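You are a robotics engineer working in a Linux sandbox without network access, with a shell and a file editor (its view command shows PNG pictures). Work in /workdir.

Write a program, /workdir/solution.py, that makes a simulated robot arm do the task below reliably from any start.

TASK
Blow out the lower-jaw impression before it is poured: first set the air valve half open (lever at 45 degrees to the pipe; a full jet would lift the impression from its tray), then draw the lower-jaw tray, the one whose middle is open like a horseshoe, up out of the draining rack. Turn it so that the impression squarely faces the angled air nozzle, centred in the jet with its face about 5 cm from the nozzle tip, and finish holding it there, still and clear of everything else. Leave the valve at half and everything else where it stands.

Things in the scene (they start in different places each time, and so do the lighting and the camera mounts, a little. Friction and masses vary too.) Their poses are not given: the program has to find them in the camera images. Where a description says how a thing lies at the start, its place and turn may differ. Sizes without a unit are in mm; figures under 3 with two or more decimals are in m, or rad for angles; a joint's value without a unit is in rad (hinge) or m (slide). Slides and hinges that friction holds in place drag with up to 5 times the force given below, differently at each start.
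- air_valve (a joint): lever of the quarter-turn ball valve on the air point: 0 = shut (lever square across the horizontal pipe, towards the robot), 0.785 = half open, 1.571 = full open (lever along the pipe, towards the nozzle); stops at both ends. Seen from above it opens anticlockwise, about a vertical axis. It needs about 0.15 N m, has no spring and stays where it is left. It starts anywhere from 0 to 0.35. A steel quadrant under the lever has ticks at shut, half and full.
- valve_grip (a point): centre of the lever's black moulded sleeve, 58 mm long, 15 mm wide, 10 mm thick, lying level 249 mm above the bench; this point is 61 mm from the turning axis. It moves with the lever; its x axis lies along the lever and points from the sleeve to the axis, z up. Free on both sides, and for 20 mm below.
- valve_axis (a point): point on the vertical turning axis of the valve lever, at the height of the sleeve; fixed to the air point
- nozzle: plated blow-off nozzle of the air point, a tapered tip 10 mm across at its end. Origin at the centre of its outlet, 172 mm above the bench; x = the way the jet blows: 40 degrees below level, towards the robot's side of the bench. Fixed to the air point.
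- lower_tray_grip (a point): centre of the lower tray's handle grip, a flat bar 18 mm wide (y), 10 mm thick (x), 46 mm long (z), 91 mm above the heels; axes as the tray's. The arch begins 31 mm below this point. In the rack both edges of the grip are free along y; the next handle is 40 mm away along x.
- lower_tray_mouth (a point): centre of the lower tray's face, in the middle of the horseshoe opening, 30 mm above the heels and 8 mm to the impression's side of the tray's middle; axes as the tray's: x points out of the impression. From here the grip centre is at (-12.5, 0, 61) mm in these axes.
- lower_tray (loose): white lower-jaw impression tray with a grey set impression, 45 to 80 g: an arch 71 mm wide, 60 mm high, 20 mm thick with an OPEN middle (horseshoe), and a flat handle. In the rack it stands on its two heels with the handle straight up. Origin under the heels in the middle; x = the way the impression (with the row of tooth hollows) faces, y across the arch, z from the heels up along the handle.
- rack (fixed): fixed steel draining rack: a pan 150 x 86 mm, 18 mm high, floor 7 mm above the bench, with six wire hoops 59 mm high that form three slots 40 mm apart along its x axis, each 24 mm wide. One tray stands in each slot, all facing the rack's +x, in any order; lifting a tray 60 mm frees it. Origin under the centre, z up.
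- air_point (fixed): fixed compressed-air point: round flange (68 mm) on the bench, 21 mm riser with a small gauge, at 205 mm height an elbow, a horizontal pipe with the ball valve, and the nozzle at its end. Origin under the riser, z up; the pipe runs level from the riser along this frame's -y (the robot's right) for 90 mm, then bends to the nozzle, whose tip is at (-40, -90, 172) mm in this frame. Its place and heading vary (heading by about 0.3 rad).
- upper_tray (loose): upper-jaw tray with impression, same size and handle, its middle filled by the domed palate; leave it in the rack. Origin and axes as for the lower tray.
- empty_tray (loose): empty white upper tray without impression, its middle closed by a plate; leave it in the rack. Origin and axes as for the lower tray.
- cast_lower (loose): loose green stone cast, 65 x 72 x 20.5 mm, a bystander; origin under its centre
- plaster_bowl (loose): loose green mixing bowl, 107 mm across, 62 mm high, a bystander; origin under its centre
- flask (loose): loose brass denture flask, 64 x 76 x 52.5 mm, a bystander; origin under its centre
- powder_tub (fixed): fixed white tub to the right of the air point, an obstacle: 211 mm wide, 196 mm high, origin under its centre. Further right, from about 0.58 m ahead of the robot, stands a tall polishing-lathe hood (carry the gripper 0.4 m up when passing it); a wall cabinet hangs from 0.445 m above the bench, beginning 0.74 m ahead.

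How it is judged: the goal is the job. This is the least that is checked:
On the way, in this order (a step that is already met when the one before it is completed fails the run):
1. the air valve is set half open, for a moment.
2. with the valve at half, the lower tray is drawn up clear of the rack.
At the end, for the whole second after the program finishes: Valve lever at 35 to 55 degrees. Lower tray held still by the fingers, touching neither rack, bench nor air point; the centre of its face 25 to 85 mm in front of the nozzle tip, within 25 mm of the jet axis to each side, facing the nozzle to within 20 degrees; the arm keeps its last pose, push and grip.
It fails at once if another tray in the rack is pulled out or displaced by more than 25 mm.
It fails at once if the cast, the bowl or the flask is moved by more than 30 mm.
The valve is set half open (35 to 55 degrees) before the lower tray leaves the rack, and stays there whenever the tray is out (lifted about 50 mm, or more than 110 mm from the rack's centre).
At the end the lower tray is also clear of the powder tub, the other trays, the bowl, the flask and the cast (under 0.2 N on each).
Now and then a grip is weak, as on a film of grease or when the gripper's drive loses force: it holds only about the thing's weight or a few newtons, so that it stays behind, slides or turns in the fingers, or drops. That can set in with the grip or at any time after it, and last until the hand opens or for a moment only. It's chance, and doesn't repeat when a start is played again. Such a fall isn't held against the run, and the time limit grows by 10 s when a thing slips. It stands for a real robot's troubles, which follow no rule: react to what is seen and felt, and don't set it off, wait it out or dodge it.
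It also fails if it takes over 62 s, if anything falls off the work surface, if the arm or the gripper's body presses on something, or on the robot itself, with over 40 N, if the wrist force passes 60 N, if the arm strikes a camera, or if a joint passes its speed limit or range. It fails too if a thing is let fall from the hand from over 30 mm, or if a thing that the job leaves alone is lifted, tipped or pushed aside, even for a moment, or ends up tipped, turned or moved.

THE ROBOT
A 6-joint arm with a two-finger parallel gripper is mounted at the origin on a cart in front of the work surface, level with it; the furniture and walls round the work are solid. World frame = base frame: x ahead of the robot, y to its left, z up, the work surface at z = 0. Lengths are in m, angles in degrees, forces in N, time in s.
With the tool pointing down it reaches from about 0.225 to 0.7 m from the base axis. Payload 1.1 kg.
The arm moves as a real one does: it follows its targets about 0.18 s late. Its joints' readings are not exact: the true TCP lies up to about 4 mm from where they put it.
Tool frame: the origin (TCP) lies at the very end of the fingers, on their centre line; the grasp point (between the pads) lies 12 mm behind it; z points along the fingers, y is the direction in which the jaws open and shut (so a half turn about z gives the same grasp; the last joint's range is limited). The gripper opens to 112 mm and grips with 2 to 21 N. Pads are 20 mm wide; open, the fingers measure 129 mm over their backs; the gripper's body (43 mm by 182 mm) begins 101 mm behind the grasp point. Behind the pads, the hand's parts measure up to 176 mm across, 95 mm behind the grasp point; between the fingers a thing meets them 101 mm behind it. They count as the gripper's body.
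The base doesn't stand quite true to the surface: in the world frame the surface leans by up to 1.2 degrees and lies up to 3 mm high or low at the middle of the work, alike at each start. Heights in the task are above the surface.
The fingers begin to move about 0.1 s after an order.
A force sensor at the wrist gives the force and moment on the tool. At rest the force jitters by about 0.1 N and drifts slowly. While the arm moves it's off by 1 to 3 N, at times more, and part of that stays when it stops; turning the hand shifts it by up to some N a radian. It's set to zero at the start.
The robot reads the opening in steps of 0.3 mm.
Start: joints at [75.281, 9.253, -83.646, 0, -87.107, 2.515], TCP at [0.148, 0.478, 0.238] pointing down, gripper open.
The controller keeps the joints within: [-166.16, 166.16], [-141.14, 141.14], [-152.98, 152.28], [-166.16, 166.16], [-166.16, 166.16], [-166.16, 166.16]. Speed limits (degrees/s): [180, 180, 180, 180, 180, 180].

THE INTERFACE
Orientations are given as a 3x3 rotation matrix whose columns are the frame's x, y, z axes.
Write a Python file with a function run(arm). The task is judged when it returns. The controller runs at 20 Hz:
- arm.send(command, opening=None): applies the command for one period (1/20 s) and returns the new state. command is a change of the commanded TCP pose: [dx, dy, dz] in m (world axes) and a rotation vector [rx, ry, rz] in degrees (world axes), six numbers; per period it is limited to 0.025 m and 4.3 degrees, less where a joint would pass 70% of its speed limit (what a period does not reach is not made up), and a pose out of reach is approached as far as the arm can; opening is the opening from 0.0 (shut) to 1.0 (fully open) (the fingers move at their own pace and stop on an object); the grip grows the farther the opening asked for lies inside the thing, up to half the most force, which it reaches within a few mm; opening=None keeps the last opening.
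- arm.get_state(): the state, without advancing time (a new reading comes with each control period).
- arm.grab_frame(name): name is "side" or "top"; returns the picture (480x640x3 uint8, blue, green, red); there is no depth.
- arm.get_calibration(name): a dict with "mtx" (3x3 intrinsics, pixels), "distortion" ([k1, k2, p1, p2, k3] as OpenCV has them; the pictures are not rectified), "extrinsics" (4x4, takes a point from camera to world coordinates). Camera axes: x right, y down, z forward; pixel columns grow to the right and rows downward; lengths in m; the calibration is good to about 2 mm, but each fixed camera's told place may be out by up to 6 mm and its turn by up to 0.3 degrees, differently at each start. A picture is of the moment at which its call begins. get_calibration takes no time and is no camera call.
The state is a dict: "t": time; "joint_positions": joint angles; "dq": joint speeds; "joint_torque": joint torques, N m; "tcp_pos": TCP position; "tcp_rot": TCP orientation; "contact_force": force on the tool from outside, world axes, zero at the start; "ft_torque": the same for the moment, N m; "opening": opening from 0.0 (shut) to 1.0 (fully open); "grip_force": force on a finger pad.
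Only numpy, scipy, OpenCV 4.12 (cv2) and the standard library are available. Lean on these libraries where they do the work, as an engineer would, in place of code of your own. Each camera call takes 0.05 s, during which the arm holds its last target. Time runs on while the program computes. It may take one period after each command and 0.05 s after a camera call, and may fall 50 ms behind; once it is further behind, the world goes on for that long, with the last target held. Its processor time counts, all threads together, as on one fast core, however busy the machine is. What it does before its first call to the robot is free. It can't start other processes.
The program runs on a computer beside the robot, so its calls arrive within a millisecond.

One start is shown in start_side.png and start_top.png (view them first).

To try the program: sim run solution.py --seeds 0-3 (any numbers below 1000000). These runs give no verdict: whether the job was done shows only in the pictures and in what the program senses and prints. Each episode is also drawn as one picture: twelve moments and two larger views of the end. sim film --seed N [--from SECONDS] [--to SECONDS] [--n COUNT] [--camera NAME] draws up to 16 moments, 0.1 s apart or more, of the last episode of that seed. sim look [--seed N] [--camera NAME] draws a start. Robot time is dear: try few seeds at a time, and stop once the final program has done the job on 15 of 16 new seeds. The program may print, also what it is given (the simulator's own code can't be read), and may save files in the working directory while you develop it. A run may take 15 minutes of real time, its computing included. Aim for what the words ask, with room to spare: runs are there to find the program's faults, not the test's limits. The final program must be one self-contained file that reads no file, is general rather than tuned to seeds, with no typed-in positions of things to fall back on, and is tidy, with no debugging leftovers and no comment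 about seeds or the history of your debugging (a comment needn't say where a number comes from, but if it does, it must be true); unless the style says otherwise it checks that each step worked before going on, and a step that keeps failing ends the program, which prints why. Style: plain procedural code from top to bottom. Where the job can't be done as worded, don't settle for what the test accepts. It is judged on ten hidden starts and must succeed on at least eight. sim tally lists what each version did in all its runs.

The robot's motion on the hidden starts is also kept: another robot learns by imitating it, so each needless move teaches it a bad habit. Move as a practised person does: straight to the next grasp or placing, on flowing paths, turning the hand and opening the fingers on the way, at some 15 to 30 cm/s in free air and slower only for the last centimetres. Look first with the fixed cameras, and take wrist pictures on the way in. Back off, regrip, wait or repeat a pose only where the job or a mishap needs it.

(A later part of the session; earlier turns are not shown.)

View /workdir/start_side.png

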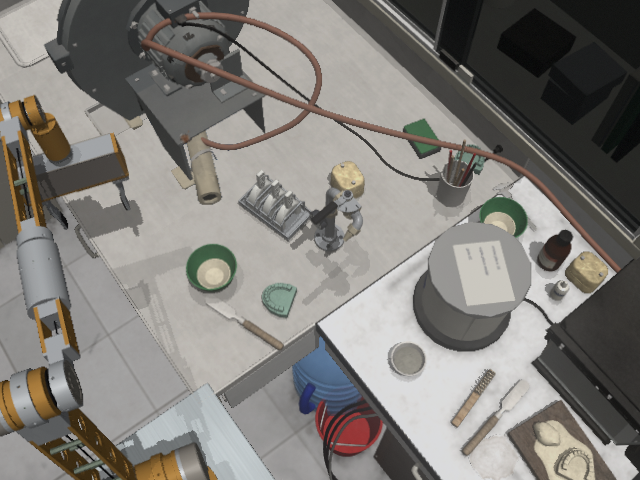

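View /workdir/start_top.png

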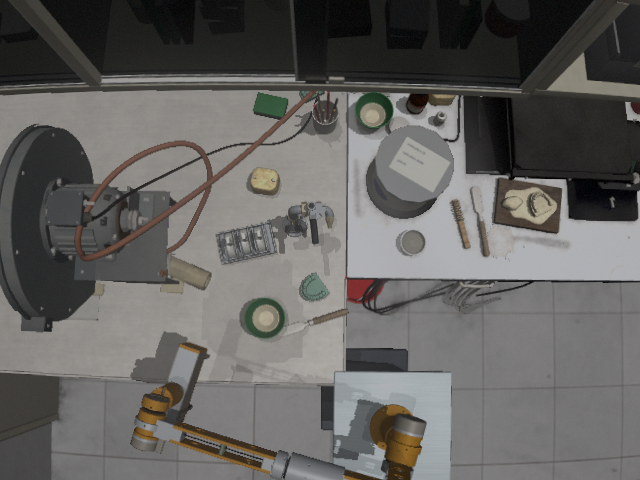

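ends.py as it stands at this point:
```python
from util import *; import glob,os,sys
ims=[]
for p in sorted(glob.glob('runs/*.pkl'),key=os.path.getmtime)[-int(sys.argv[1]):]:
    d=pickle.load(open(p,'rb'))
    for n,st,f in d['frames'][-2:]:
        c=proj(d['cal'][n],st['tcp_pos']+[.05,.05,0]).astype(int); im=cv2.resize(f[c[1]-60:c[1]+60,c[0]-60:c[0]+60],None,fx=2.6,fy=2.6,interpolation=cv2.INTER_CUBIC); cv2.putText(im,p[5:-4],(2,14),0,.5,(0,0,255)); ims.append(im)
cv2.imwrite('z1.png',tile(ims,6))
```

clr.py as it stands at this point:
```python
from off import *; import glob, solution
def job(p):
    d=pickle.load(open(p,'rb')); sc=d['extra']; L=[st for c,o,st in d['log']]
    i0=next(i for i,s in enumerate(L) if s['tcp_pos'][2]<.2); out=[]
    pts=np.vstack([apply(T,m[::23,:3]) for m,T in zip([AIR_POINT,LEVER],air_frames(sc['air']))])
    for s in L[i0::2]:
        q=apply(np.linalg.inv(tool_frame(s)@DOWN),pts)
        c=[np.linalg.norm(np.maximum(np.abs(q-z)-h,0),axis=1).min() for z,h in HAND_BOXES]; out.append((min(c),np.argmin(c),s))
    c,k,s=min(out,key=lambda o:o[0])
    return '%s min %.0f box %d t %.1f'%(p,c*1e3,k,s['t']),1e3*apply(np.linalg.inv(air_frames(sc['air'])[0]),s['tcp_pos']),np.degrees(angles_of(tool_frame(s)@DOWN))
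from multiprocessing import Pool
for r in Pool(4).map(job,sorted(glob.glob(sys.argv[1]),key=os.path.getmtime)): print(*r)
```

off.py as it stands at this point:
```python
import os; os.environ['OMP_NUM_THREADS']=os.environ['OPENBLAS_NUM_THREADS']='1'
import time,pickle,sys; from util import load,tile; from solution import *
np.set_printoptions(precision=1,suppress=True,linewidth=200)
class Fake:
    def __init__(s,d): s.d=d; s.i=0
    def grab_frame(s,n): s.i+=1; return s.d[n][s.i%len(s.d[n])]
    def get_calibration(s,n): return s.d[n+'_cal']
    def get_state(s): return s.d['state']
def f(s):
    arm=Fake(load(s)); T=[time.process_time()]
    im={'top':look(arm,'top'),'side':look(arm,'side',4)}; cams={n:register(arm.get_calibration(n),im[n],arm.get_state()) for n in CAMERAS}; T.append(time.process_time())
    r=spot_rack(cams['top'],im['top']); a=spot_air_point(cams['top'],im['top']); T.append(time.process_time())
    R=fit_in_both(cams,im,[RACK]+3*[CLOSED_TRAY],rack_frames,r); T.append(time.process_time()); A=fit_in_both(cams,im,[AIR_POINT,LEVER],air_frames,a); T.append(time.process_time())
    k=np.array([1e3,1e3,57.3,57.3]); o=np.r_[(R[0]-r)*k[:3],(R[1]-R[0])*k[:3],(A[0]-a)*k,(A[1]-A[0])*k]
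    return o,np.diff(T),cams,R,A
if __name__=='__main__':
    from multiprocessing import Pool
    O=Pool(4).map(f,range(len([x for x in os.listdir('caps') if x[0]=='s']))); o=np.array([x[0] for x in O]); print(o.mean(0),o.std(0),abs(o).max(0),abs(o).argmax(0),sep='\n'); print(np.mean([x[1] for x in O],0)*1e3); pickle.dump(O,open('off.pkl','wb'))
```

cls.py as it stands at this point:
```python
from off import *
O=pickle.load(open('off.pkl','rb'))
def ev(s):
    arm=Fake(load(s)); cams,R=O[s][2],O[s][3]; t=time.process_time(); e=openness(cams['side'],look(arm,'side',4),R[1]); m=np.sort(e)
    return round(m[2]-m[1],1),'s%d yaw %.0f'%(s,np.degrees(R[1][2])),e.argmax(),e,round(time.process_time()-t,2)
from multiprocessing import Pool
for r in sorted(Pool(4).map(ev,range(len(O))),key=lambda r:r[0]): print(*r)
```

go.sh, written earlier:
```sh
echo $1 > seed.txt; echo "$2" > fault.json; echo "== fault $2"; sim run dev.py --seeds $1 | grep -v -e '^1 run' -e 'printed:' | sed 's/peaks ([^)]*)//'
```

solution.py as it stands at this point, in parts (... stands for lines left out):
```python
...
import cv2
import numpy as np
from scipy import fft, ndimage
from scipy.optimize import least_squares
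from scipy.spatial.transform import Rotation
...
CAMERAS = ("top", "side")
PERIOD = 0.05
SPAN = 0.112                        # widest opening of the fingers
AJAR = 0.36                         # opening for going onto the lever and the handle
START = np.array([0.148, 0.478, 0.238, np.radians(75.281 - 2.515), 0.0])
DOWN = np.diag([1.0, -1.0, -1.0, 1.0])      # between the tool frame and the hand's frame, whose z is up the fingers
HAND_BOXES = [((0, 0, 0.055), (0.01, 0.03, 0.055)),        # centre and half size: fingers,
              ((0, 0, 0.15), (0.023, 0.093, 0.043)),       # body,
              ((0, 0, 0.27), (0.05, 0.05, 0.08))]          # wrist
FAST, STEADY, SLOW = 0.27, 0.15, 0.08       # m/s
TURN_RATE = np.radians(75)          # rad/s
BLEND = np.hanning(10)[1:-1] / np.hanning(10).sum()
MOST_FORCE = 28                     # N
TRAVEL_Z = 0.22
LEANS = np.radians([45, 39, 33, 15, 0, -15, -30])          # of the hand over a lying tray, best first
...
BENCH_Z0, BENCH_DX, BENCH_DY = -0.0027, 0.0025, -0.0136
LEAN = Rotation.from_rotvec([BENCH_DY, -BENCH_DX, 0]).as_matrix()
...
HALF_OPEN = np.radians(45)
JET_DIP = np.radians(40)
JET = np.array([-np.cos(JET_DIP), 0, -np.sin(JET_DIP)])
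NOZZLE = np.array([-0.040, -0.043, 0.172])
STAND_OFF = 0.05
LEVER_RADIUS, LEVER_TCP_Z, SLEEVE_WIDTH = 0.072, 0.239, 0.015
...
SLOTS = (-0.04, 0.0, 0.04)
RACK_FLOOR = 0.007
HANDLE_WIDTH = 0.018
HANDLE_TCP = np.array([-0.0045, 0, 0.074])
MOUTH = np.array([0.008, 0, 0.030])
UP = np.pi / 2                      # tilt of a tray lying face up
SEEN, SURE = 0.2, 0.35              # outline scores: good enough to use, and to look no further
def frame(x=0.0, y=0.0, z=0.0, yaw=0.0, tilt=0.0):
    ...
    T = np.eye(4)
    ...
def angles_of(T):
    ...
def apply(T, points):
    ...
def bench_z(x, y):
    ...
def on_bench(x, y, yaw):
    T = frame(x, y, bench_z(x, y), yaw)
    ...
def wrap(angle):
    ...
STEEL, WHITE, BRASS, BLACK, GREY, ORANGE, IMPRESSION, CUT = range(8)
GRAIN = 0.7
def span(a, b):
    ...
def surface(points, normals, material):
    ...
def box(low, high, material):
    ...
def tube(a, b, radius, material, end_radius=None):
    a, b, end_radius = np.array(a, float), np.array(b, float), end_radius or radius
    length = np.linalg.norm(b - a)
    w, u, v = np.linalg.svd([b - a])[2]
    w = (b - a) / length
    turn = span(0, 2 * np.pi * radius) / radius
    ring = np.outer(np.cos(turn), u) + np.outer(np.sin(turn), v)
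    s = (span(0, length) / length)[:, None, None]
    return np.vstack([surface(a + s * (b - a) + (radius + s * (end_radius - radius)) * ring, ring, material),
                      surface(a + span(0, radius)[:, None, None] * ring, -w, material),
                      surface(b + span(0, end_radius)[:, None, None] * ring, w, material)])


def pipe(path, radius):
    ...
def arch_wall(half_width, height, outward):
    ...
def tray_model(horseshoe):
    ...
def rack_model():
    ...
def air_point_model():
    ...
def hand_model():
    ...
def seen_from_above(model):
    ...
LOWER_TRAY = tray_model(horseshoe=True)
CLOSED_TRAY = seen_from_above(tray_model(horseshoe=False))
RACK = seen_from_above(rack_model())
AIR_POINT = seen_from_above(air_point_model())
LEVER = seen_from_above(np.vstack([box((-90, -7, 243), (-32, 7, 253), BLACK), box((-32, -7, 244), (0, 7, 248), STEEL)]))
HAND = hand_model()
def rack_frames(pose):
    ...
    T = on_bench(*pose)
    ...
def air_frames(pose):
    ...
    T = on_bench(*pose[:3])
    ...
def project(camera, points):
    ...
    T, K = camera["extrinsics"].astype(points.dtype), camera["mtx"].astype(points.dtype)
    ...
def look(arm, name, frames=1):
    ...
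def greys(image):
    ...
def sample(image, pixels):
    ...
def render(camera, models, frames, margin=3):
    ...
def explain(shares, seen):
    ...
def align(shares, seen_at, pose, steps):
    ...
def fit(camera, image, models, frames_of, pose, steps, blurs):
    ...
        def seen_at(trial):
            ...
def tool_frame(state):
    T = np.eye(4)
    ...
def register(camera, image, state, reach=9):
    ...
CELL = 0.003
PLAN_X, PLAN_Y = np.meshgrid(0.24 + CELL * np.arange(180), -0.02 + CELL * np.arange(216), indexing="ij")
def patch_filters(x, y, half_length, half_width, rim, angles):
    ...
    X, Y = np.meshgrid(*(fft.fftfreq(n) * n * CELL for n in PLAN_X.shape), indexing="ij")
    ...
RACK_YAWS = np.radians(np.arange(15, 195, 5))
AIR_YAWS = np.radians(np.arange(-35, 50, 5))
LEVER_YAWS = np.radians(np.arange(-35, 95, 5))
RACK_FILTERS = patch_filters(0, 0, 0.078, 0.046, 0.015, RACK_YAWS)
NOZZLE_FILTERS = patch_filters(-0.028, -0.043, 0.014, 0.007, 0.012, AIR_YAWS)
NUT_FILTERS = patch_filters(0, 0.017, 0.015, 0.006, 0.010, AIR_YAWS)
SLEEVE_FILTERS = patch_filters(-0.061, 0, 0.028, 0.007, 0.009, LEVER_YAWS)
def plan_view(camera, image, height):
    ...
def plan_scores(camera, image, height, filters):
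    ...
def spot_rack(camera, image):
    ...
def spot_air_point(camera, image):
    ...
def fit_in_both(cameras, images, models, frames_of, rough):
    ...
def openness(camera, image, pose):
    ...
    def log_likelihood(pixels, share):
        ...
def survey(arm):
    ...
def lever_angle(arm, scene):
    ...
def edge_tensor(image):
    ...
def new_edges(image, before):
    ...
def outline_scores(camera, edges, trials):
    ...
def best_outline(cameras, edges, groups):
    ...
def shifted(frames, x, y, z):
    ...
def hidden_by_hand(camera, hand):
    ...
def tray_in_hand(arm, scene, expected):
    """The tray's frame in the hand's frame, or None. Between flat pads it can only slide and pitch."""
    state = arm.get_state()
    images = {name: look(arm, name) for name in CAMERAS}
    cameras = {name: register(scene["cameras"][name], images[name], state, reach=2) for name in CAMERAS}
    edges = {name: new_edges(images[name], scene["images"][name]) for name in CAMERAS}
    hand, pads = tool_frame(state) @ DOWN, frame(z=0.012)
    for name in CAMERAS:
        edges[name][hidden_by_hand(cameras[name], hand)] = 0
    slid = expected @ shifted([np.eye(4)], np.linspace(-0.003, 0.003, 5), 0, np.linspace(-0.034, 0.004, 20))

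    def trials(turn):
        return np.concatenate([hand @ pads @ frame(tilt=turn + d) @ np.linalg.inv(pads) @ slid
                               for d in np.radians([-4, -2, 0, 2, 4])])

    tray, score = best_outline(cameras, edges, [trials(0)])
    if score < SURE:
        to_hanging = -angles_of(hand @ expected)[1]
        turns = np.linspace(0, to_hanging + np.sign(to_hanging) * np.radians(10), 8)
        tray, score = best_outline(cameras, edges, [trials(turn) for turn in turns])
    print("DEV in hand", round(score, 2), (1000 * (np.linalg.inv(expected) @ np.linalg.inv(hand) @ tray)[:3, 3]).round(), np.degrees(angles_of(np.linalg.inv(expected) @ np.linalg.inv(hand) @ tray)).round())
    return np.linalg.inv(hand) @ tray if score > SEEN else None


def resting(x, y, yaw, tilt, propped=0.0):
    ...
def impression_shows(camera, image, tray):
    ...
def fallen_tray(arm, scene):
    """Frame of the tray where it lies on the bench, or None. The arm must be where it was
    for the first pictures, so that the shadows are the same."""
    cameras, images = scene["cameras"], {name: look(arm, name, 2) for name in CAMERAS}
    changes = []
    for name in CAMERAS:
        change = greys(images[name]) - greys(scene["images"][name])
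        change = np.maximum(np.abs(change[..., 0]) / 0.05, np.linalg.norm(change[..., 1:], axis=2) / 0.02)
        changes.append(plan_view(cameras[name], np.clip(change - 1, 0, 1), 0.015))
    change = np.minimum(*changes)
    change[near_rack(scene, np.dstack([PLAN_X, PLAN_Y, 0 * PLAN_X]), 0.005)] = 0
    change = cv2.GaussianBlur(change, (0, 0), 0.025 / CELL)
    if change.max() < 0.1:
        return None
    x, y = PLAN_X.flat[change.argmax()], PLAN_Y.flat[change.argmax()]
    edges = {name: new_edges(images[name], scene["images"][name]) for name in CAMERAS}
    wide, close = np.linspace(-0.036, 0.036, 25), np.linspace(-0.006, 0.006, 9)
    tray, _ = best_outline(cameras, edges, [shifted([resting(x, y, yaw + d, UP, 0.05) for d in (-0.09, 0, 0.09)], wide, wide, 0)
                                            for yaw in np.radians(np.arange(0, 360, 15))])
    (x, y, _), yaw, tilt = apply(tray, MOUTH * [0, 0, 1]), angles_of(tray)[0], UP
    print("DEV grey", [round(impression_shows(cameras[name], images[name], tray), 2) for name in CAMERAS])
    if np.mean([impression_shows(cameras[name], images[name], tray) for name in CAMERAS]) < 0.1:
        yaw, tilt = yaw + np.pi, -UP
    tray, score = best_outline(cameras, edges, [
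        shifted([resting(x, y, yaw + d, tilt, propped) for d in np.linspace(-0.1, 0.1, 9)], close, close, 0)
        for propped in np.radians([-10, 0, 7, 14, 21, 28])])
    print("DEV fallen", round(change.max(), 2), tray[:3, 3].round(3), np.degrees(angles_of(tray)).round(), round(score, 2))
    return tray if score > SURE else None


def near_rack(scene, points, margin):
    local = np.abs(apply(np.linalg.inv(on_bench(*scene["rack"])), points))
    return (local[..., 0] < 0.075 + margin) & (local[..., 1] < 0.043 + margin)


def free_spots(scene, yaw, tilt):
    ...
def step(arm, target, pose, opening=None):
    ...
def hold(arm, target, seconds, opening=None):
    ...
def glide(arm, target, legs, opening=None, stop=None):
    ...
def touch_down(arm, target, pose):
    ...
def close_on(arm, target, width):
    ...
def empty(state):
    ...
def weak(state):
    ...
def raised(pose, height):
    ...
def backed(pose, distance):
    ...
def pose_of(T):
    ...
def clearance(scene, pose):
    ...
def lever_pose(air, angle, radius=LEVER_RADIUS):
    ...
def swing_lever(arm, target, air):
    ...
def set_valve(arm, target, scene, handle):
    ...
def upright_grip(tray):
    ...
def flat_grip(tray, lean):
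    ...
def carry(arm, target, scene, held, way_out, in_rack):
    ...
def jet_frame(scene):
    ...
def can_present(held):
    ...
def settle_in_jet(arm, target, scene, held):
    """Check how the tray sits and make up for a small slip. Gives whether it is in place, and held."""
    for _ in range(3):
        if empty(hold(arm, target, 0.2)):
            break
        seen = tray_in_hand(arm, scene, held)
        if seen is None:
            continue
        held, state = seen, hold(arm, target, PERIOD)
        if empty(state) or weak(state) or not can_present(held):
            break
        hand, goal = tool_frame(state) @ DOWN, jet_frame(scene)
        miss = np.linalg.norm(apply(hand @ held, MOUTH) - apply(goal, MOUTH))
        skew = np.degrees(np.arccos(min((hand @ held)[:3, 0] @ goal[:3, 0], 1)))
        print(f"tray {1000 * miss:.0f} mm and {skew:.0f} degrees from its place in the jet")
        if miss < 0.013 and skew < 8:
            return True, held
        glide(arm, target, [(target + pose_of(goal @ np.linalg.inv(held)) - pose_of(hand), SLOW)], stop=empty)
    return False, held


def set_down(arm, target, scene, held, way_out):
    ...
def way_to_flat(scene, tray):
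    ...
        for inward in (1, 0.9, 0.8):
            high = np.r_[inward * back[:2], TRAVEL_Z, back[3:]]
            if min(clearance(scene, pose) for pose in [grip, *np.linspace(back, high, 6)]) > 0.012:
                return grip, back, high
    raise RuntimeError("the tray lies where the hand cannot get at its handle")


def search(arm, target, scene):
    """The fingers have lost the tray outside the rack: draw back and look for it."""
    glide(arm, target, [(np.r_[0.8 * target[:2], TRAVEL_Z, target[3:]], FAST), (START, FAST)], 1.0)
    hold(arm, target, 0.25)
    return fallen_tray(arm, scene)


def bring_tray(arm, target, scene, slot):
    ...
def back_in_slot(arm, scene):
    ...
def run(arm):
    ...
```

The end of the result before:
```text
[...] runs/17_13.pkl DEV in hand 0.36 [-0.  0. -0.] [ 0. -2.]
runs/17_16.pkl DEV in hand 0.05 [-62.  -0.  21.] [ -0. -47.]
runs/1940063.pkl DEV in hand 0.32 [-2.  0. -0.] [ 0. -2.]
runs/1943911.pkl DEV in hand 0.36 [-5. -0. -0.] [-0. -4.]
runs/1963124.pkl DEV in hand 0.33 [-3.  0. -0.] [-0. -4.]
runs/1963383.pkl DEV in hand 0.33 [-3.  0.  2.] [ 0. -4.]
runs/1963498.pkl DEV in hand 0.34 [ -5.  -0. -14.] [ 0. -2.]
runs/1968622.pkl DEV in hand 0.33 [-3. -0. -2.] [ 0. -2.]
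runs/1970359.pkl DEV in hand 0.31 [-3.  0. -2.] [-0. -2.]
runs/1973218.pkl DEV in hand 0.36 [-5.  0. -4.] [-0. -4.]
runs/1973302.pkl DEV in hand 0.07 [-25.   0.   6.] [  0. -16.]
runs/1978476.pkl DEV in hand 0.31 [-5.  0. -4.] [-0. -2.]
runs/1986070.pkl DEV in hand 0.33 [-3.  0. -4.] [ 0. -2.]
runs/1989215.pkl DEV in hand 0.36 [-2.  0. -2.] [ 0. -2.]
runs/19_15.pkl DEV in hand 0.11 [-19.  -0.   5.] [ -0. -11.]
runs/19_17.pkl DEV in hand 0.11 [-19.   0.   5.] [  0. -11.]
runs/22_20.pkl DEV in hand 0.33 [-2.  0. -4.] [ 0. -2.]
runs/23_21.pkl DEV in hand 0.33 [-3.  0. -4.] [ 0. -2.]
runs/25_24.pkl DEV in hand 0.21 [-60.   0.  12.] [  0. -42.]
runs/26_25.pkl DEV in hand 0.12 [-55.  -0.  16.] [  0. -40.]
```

```bash
cd /workdir; python3 - <<'E'
s=open('part2.py').read()
s=s.replace("    return np.linalg.inv(hand) @ tray if score > SEEN else None\n","    return np.linalg.inv(hand) @ tray, score > SURE_IN_HAND\n").replace("if score < SURE:","if score < SURE_IN_HAND + 0.05:").replace("score > SURE else","score > SURE_ON_BENCH else")
s=s.replace('''"""The tray's frame in the hand's frame, or None. Between flat pads it can only slide and pitch."""''','''"""The tray's frame in the hand's frame, and whether it was seen clearly.
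    Between flat pads it can only slide and pitch."""''')
s=s.replace('''        seen = tray_in_hand(arm, scene, held)
        if seen is None:
            continue
        held, state = seen, hold(arm, target, PERIOD)
        if empty(state) or weak(state) or not can_present(held):
''','''        held, clear = tray_in_hand(arm, scene, held)
        state = hold(arm, target, PERIOD)
        if empty(state) or weak(state) or not clear or not can_present(held):
''')
open('part2.py','w').write(s)
s=open('part1.py').read()
import re
s=re.sub(r"SEEN, SURE = .*","SURE_IN_HAND, SURE_ON_BENCH = 0.2, 0.3      # outline scores that count as a clear sighting",s)
open('part1.py','w').write(s)
E
cat part1.py part2.py > solution.py
bash go.sh 26 '[1.9,0.7,18.075]'; bash go.sh 27 '[2.1,0.55,18.07]'; bash go.sh 25 '[1.7,0.4,22]'; bash go.sh 28 '[0.5,0.3,22]'; python3 ends.py 4; python3 clr.py 'runs/*_2[6-9].pkl'
```

View /workdir/z1.png

```text
== fault [1.9,0.7,18.075]
seed 26: ran (34.46 s, 2.81 s of it while the program computed)
  : {'wrist_N': 6.85, 'joint_speed': 0.71}
    valve at 44 degrees
    DEV in hand 0.03 [ 3. -0.  4.] [-0.  4.]
    the tray has slipped in the fingers
    looking for the tray
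    DEV grey [np.float64(0.43), np.float64(0.47)]
    DEV fallen 0.4 [0.554 0.219 0.006] [-11.  90.] 0.64
    DEV in hand 0.37 [  3.   0. -10.] [-0.  0.]
    tray 8 mm and 5 degrees from its place in the jet
    holding the lower tray in the jet
    log 26_26
seed 26 drawn, picture: /workdir/pics/film_84_26.png
== fault [2.1,0.55,18.07]
seed 27: ran (20.42 s, 0.82 s of it while the program computed)
  : {'wrist_N': 13.76, 'joint_speed': 0.63}
    valve at 44 degrees
    DEV in hand 0.14 [-55.   0.  16.] [ -0. -40.]
    the tray has slipped in the fingers
    DEV in hand 0.35 [-3. -0. -6.] [ 0. -2.]
    tray 7 mm and 1 degrees from its place in the jet
    holding the lower tray in the jet
    log 27_27
seed 27 drawn, picture: /workdir/pics/film_85_27.png
== fault [1.7,0.4,22]
seed 25: ran (39.23 s, 2.93 s of it while the program computed)
  : {'wrist_N': 9.29, 'joint_speed': 0.69}
    valve at 43 degrees
    the tray stayed in the rack
    the fingers missed the handle
    looking for the tray
    DEV grey [np.float64(0.01), np.float64(-0.01)]
    DEV fallen 0.54 [0.542 0.18  0.006] [-139.  -90.] 0.57
    DEV in hand 0.32 [  7.   0. -16.] [0. 2.]
    tray 24 mm and 10 degrees from its place in the jet
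    DEV in hand 0.3 [3. 0. 2.] [-0.  0.]
    tray 3 mm and 1 degrees from its place in the jet
    holding the lower tray in the jet
    log 25_28
seed 25 drawn, picture: /workdir/pics/film_86_25.png
== fault [0.5,0.3,22]
seed 28: ran (14.17 s, 1.72 s of it while the program computed)
  : {'wrist_N': 12.16, 'joint_speed': 0.37}
    valve at 45 degrees
    looking for the tray
    DEV grey [np.float64(0.1), np.float64(0.01)]
    DEV fallen 0.22 [0.51  0.178 0.006] [-144.  -69.] 0.19
    DEV slot -0.12
    stopped: the tray has dropped and is neither in its slot nor flat on the bench
    log 28_29
seed 28 drawn, picture: /workdir/pics/film_87_28.png
runs/26_26.pkl min 18 box 1 t 30.5 [-152.2   -2.8  103.2] [112.1   2.8]
runs/27_27.pkl min 46 box 1 t 17.5 [-133.2   41.8  139.6] [8.8 2.3]
runs/25_28.pkl min 33 box 1 t 11.3 [-131.    40.8  183.6] [56.2 18.9]
runs/28_29.pkl min 74 box 0 t 9.0 [-69.3 131.8 208.2] [79.5  5. ]
```

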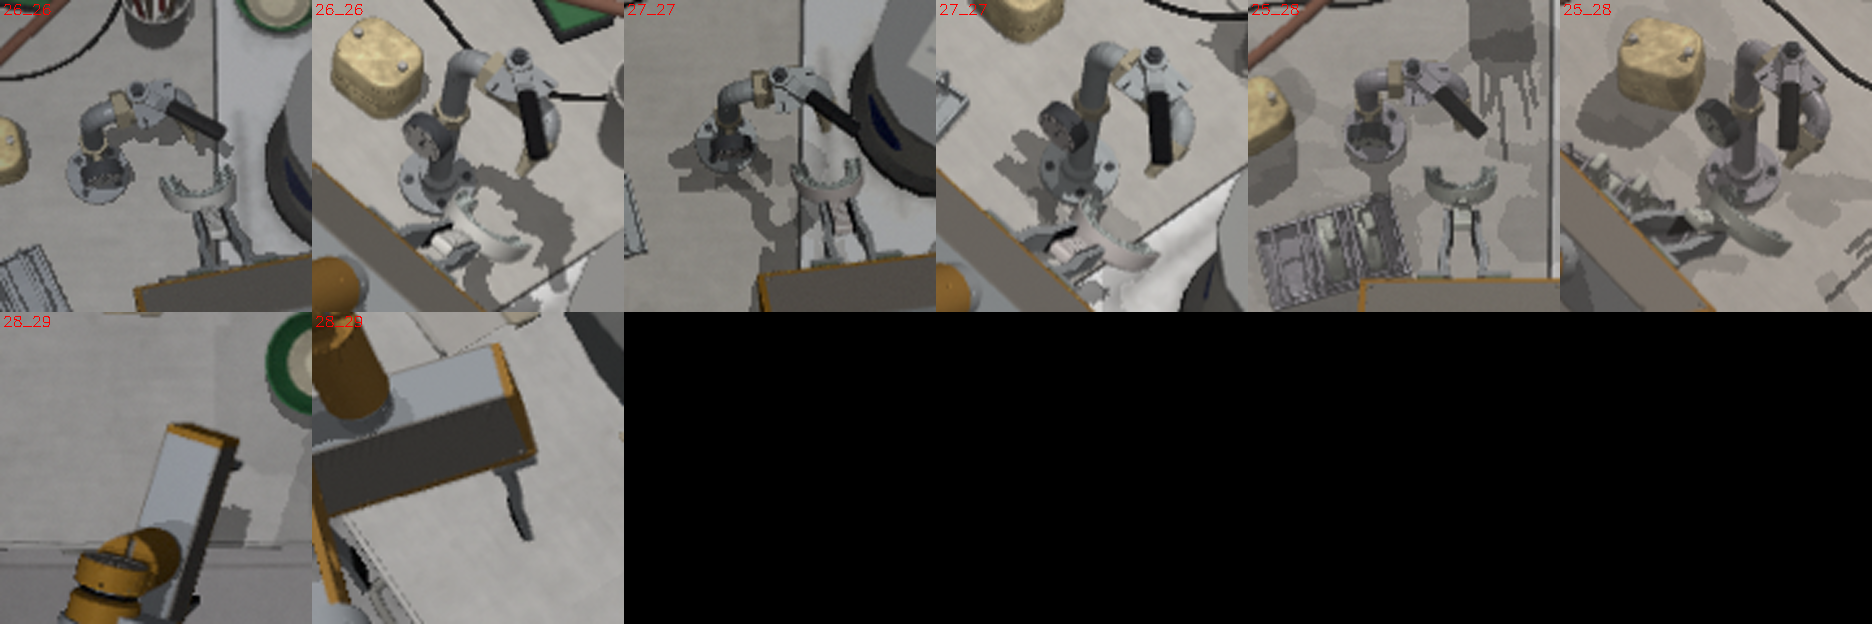

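```bash
cd /workdir; python3 -c "
from off import *
ims=[]
d=pickle.load(open('runs/28_29.pkl','rb'))
for n,st,f in d['frames'][:2]+d['frames'][-2:]:
    c=project(d['extra']['cameras'][n],np.array([[*d['extra']['rack'][:2],.03]]))[0][0].astype(int)-50; ims.append(cv2.resize(f[c[1]:c[1]+100,c[0]:c[0]+100],None,fx=4.8,fy=4.8,interpolation=cv2.INTER_CUBIC))
cv2.imwrite('z1.png',tile(ims,4))
for c,o,st in d['log']:
    if 7.5<st['t']<9: print('%.2f'%st['t'],(st['tcp_pos']*1e3).round(),'%.1f %.1f'%(st['opening']*112,st['grip_force']))
"
```

View /workdir/z1.png

```text
7.53 [541. 365.  76.] 37.3 0.0
7.58 [541. 365.  76.] 32.0 0.0
7.63 [541. 365.  76.] 25.8 0.0
7.68 [541. 365.  76.] 19.2 0.1
7.73 [541. 365.  76.] 18.2 10.5
7.78 [541. 365.  76.] 18.2 10.5
7.83 [541. 365.  75.] 18.2 10.5
7.88 [541. 365.  75.] 18.2 10.5
7.93 [541. 365.  75.] 18.2 10.5
7.98 [541. 365.  75.] 18.2 10.5
8.03 [541. 365.  76.] 18.2 10.5
8.08 [540. 364.  77.] 18.2 10.5
8.13 [539. 363.  81.] 18.2 10.5
8.18 [538. 363.  87.] 18.2 10.5
8.23 [539. 364.  95.] 18.2 10.5
8.28 [539. 364. 103.] 18.2 10.5
8.33 [540. 365. 111.] 18.2 10.5
8.38 [542. 365. 120.] 18.2 10.5
8.43 [542. 366. 130.] 20.1 0.0
8.48 [542. 366. 140.] 21.5 1.1
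8.53 [541. 365. 151.] 21.8 0.0
8.58 [541. 365. 162.] 21.8 0.0
8.63 [541. 365. 173.] 22.1 0.0
8.68 [538. 362. 182.] 22.1 0.0
8.73 [535. 360. 190.] 19.2 0.0
8.78 [530. 355. 196.] 13.5 0.0
8.83 [526. 348. 199.] 7.3 0.0
8.88 [521. 339. 201.] 2.6 0.0
8.93 [514. 329. 202.] 1.0 0.0
8.98 [512. 321. 202.] 4.0 0.0
```

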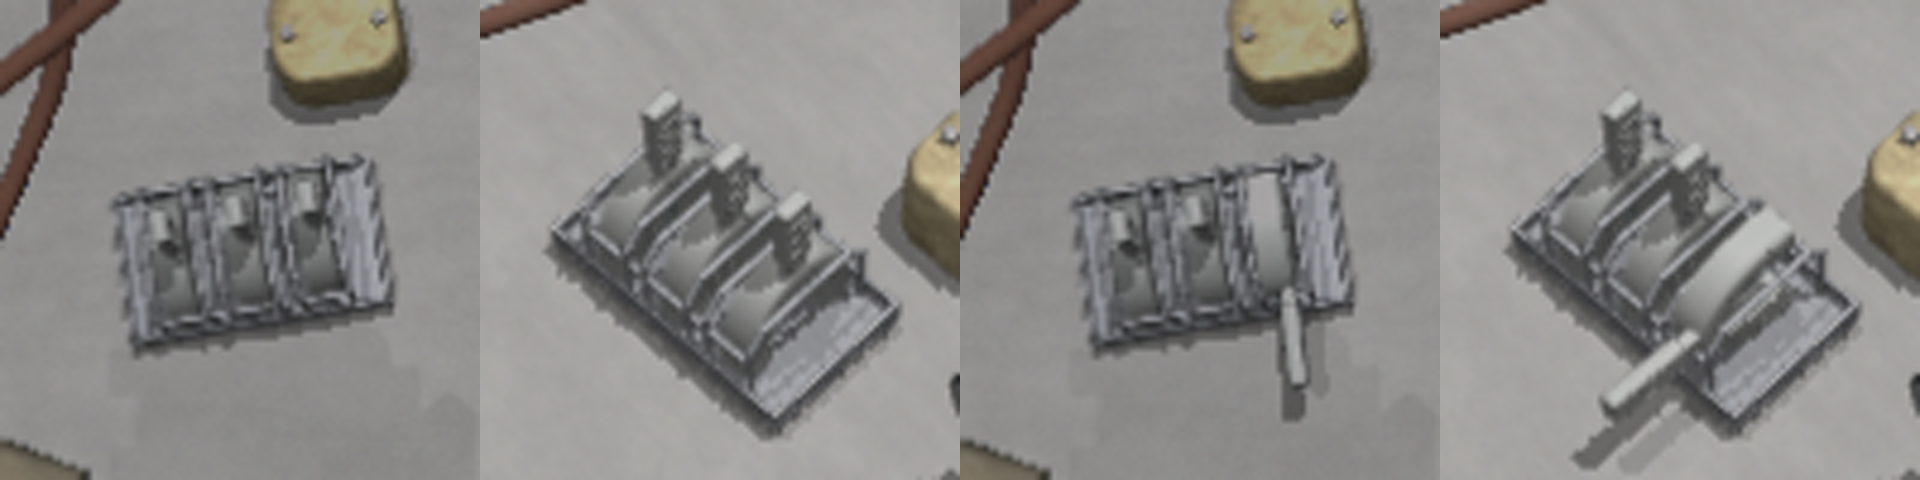

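```bash
cd /workdir; python3 - <<'E'
s=open('part2.py').read()
a=s.index('def search(')
s=s[:a]+'''def take_hold(arm, target, scene, tray):
    """Go to the handle and close on it. Gives held (None for a miss) and the legs that lift the tray clear."""
    if abs(tray[2, 0]) > 0.5:
        grip, back, high = way_to_flat(scene, tray)
        way_in = [(high, FAST), (back, STEADY)] if target[2] > 0.15 else []
        way_out = [(raised(grip, 0.02), SLOW), (back, STEADY), (high, STEADY)]
        glide(arm, target, way_in + [(raised(grip, 0.015), SLOW)], AJAR)
        touch_down(arm, target, raised(grip, -0.003))
    else:
        grip = upright_grip(tray)
        way_out = [(raised(grip, 0.06), STEADY), (raised(grip, 0.125), FAST)]
        if not np.allclose(target, grip):
            way_in = [(raised(grip, h), speed) for h, speed in ((0.12, FAST), (0.04, STEADY)) if target[2] > grip[2] + h]
            glide(arm, target, way_in + [(grip, SLOW)], AJAR)
    if not close_on(arm, target, HANDLE_WIDTH):
        return None, way_out
    held = np.linalg.inv(tool_frame(arm.get_state()) @ DOWN) @ tray
    return frame(held[0, 3], 0, held[2, 3], 0, angles_of(held)[1]), way_out


def put_back(arm, target, grip):
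    """The grip failed with the tray still between the hoops: let it down again and open the fingers."""
    if target[2] > grip[2] + 0.02 and not empty(arm.get_state()):
        glide(arm, target, [(raised(grip, 0.02), SLOW)], stop=empty)
    if not empty(arm.get_state()):
        touch_down(arm, target, grip)
    hold(arm, target, 0.3, AJAR)


def search(arm, target, scene, slot):
    """The fingers have lost the tray: draw back and find its frame."""
    print("looking for the tray")
    glide(arm, target, [(np.r_[0.8 * target[:2], TRAVEL_Z, target[3:]], FAST), (START, FAST)], 1.0)
    hold(arm, target, 0.25)
    tray = slot if still_stands(arm, scene, slot) else fallen_tray(arm, scene)
    if tray is None:
        raise RuntimeError("the tray has dropped and is neither upright in its slot nor flat on the bench")
    return tray


def bring_tray(arm, target, scene, slot):
    """Grip the tray, draw it and hold it in the jet. After a slip, take it up again from where it has got to."""
    tray, in_slot = slot, upright_grip(slot)
    for _ in range(6):
        if tray is None:
            tray = search(arm, target, scene, slot)
        held, way_out = take_hold(arm, target, scene, tray)
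        if held is None:
            print("the fingers missed the handle")
            hold(arm, target, 0.3, AJAR)
            glide(arm, target, way_out)
            tray = None
        elif not can_present(held):
            tray = set_down(arm, target, scene, held, way_out)
        elif carry(arm, target, scene, held, way_out, tray is slot):
            in_place, held = settle_in_jet(arm, target, scene, held)
            if in_place:
                return
            print("the tray has slipped in the fingers")
            way_out = [(backed(target, 0.03), STEADY)]
            tray = None if empty(arm.get_state()) else set_down(arm, target, scene, held, way_out)
        elif tray is slot and np.linalg.norm((target - in_slot)[:3]) < 0.1:
            print("the tray stayed in the rack")
            put_back(arm, target, in_slot)
        else:
            print("the tray has dropped")
            tray = None
    raise RuntimeError("the tray kept slipping")


def run(arm):
    try:
        scene = survey(arm)
        target = START.copy()
        slot = rack_frames(scene["rack"])[1 + scene["slot"]]
        set_valve(arm, target, scene, upright_grip(slot))
        bring_tray(arm, target, scene, slot)
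        if abs(lever_angle(arm, scene) - HALF_OPEN) > np.radians(9):
            raise RuntimeError("the valve has been moved from half open")
        print("holding the lower tray in the jet")
    except RuntimeError as trouble:
        print("stopped:", trouble)
'''
s=s.replace('''def near_rack(''','''def still_stands(arm, scene, tray):
    """Whether the side camera shows a tray in this frame as it did at first."""
    drawn = render(scene["cameras"]["side"], [LOWER_TRAY], [tray])
    pixels = drawn["pixels"][drawn["point"][:, 2] > 0.045]
    before, now = (sample(cv2.GaussianBlur(image, (0, 0), 1.2), pixels)[:, 0]
                   for image in (scene["images"]["side"], look(arm, "side")))
    return np.corrcoef(before, now)[0, 1] > 0.75


def near_rack(''')
s=''.join(l for l in s.splitlines(True) if 'DEV' not in l)
s=s.replace('''    tray, _ = best_outline(cameras, edges, [shifted([resting(x, y, yaw + d, UP, 0.05) for d in (-0.09, 0, 0.09)], wide, wide, 0)
                                            for yaw in np.radians(np.arange(0, 360, 15))])''','''    tray, _ = best_outline(cameras, edges, [
        shifted([resting(x, y, yaw + d, UP, 0.05) for d in (-0.09, 0, 0.09)], wide, wide, 0)
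        for yaw in np.radians(np.arange(0, 360, 15))])''')
open('part2.py','w').write(s)
s=open('part1.py').read()
s=s.replace("    w, u, v = np.linalg.svd([b - a])[2]\n","    _, u, v = np.linalg.svd([b - a])[2]\n")
open('part1.py','w').write(s)
s=open('dev.py').read()
s=s.replace("    w=W(arm)\n","    w=W(arm); sv=solution.survey\n    def survey(a): w.extra=sv(a); return w.extra\n    solution.survey=survey\n")
open('dev.py','w').write(s)
E
cat part1.py part2.py > solution.py; awk 'length>122' solution.py; python3 -m pyflakes solution.py 2>&1 | head; python3 off.py; python3 cls.py | head -5
bash go.sh 42 '[]'; bash go.sh 44 '[0.4,0.15,18.15]'; bash go.sh 34 '[0.15,9,18.2]'; bash go.sh 35 '[]'; python3 ends.py 4; python3 clr.py 'runs/*_3[0-3].pkl'
```

View /workdir/z1.png

```text
[ 1.   0.4  0.1 -1.4 -1.2 -0.   1.9  2.1  1.3  1.2 -0.9 -0.3 -0.2 -0.6]
[1.8 1.6 1.4 1.7 2.2 0.3 1.2 1.4 2.5 2.2 2.  2.2 0.6 0.8]
[6.3 3.8 3.3 4.8 5.9 0.6 4.7 5.  6.6 7.9 5.5 5.  1.3 2.4]
[44 44 11 43 46 43  7 31 31 22 43 46 43 40]
[ 74.7  41.  184.9 172.7]
30.6 s35 yaw 122 1 [ 13.2  43.8 -38.3] 0.11
47.0 s44 yaw 122 0 [ 15.8 -31.2 -31.4] 0.12
53.3 s14 yaw 120 2 [ -0.9 -30.7  52.4] 0.11
55.6 s32 yaw 116 0 [ 37.3 -37.5 -18.3] 0.13
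69.7 s42 yaw 115 1 [-27.3  42.4 -52.2] 0.13
== fault []
seed 42: ran (12.59 s, 0.44 s of it while the program computed)
  : {'wrist_N': 8.38, 'joint_speed': 0.37}
    valve at 43 degrees
    tray 2 mm and 2 degrees from its place in the jet
    holding the lower tray in the jet
    log 42_30
seed 42 drawn, picture: /workdir/pics/film_88_42.png
== fault [0.4,0.15,18.15]
seed 44: ran (12.41 s, 0.46 s of it while the program computed)
  : {'wrist_N': 6.44, 'joint_speed': 0.69}
    valve at 42 degrees
    tray 5 mm and 3 degrees from its place in the jet
    holding the lower tray in the jet
    log 44_31
seed 44 drawn, picture: /workdir/pics/film_89_44.png
== fault [0.15,9,18.2]
seed 34: ran (17.63 s, 0.43 s of it while the program computed)
  : {'wrist_N': 11.0, 'joint_speed': 0.69}
    valve at 45 degrees
    the tray stayed in the rack
    the tray stayed in the rack
    tray 1 mm and 2 degrees from its place in the jet
    holding the lower tray in the jet
    log 34_32
seed 34 drawn, picture: /workdir/pics/film_90_34.png
== fault []
seed 35: ran (12.39 s, 0.39 s of it while the program computed)
  : {'wrist_N': 14.39, 'joint_speed': 0.58}
    valve at 46 degrees
    tray 6 mm and 2 degrees from its place in the jet
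    holding the lower tray in the jet
    log 35_33
seed 35 drawn, picture: /workdir/pics/film_91_35.png
runs/42_30.pkl min 50 box 1 t 9.9 [-122.6   59.2  197.2] [54.9 17.8]
runs/44_31.pkl min 46 box 1 t 9.6 [-136.4   46.8  200.1] [55.7 16.2]
runs/34_32.pkl min 57 box 1 t 14.8 [-153.6   37.3  199.9] [51.3 15.6]
runs/35_33.pkl min 49 box 1 t 9.6 [-126.    46.5  197.7] [55.9 18.1]
```

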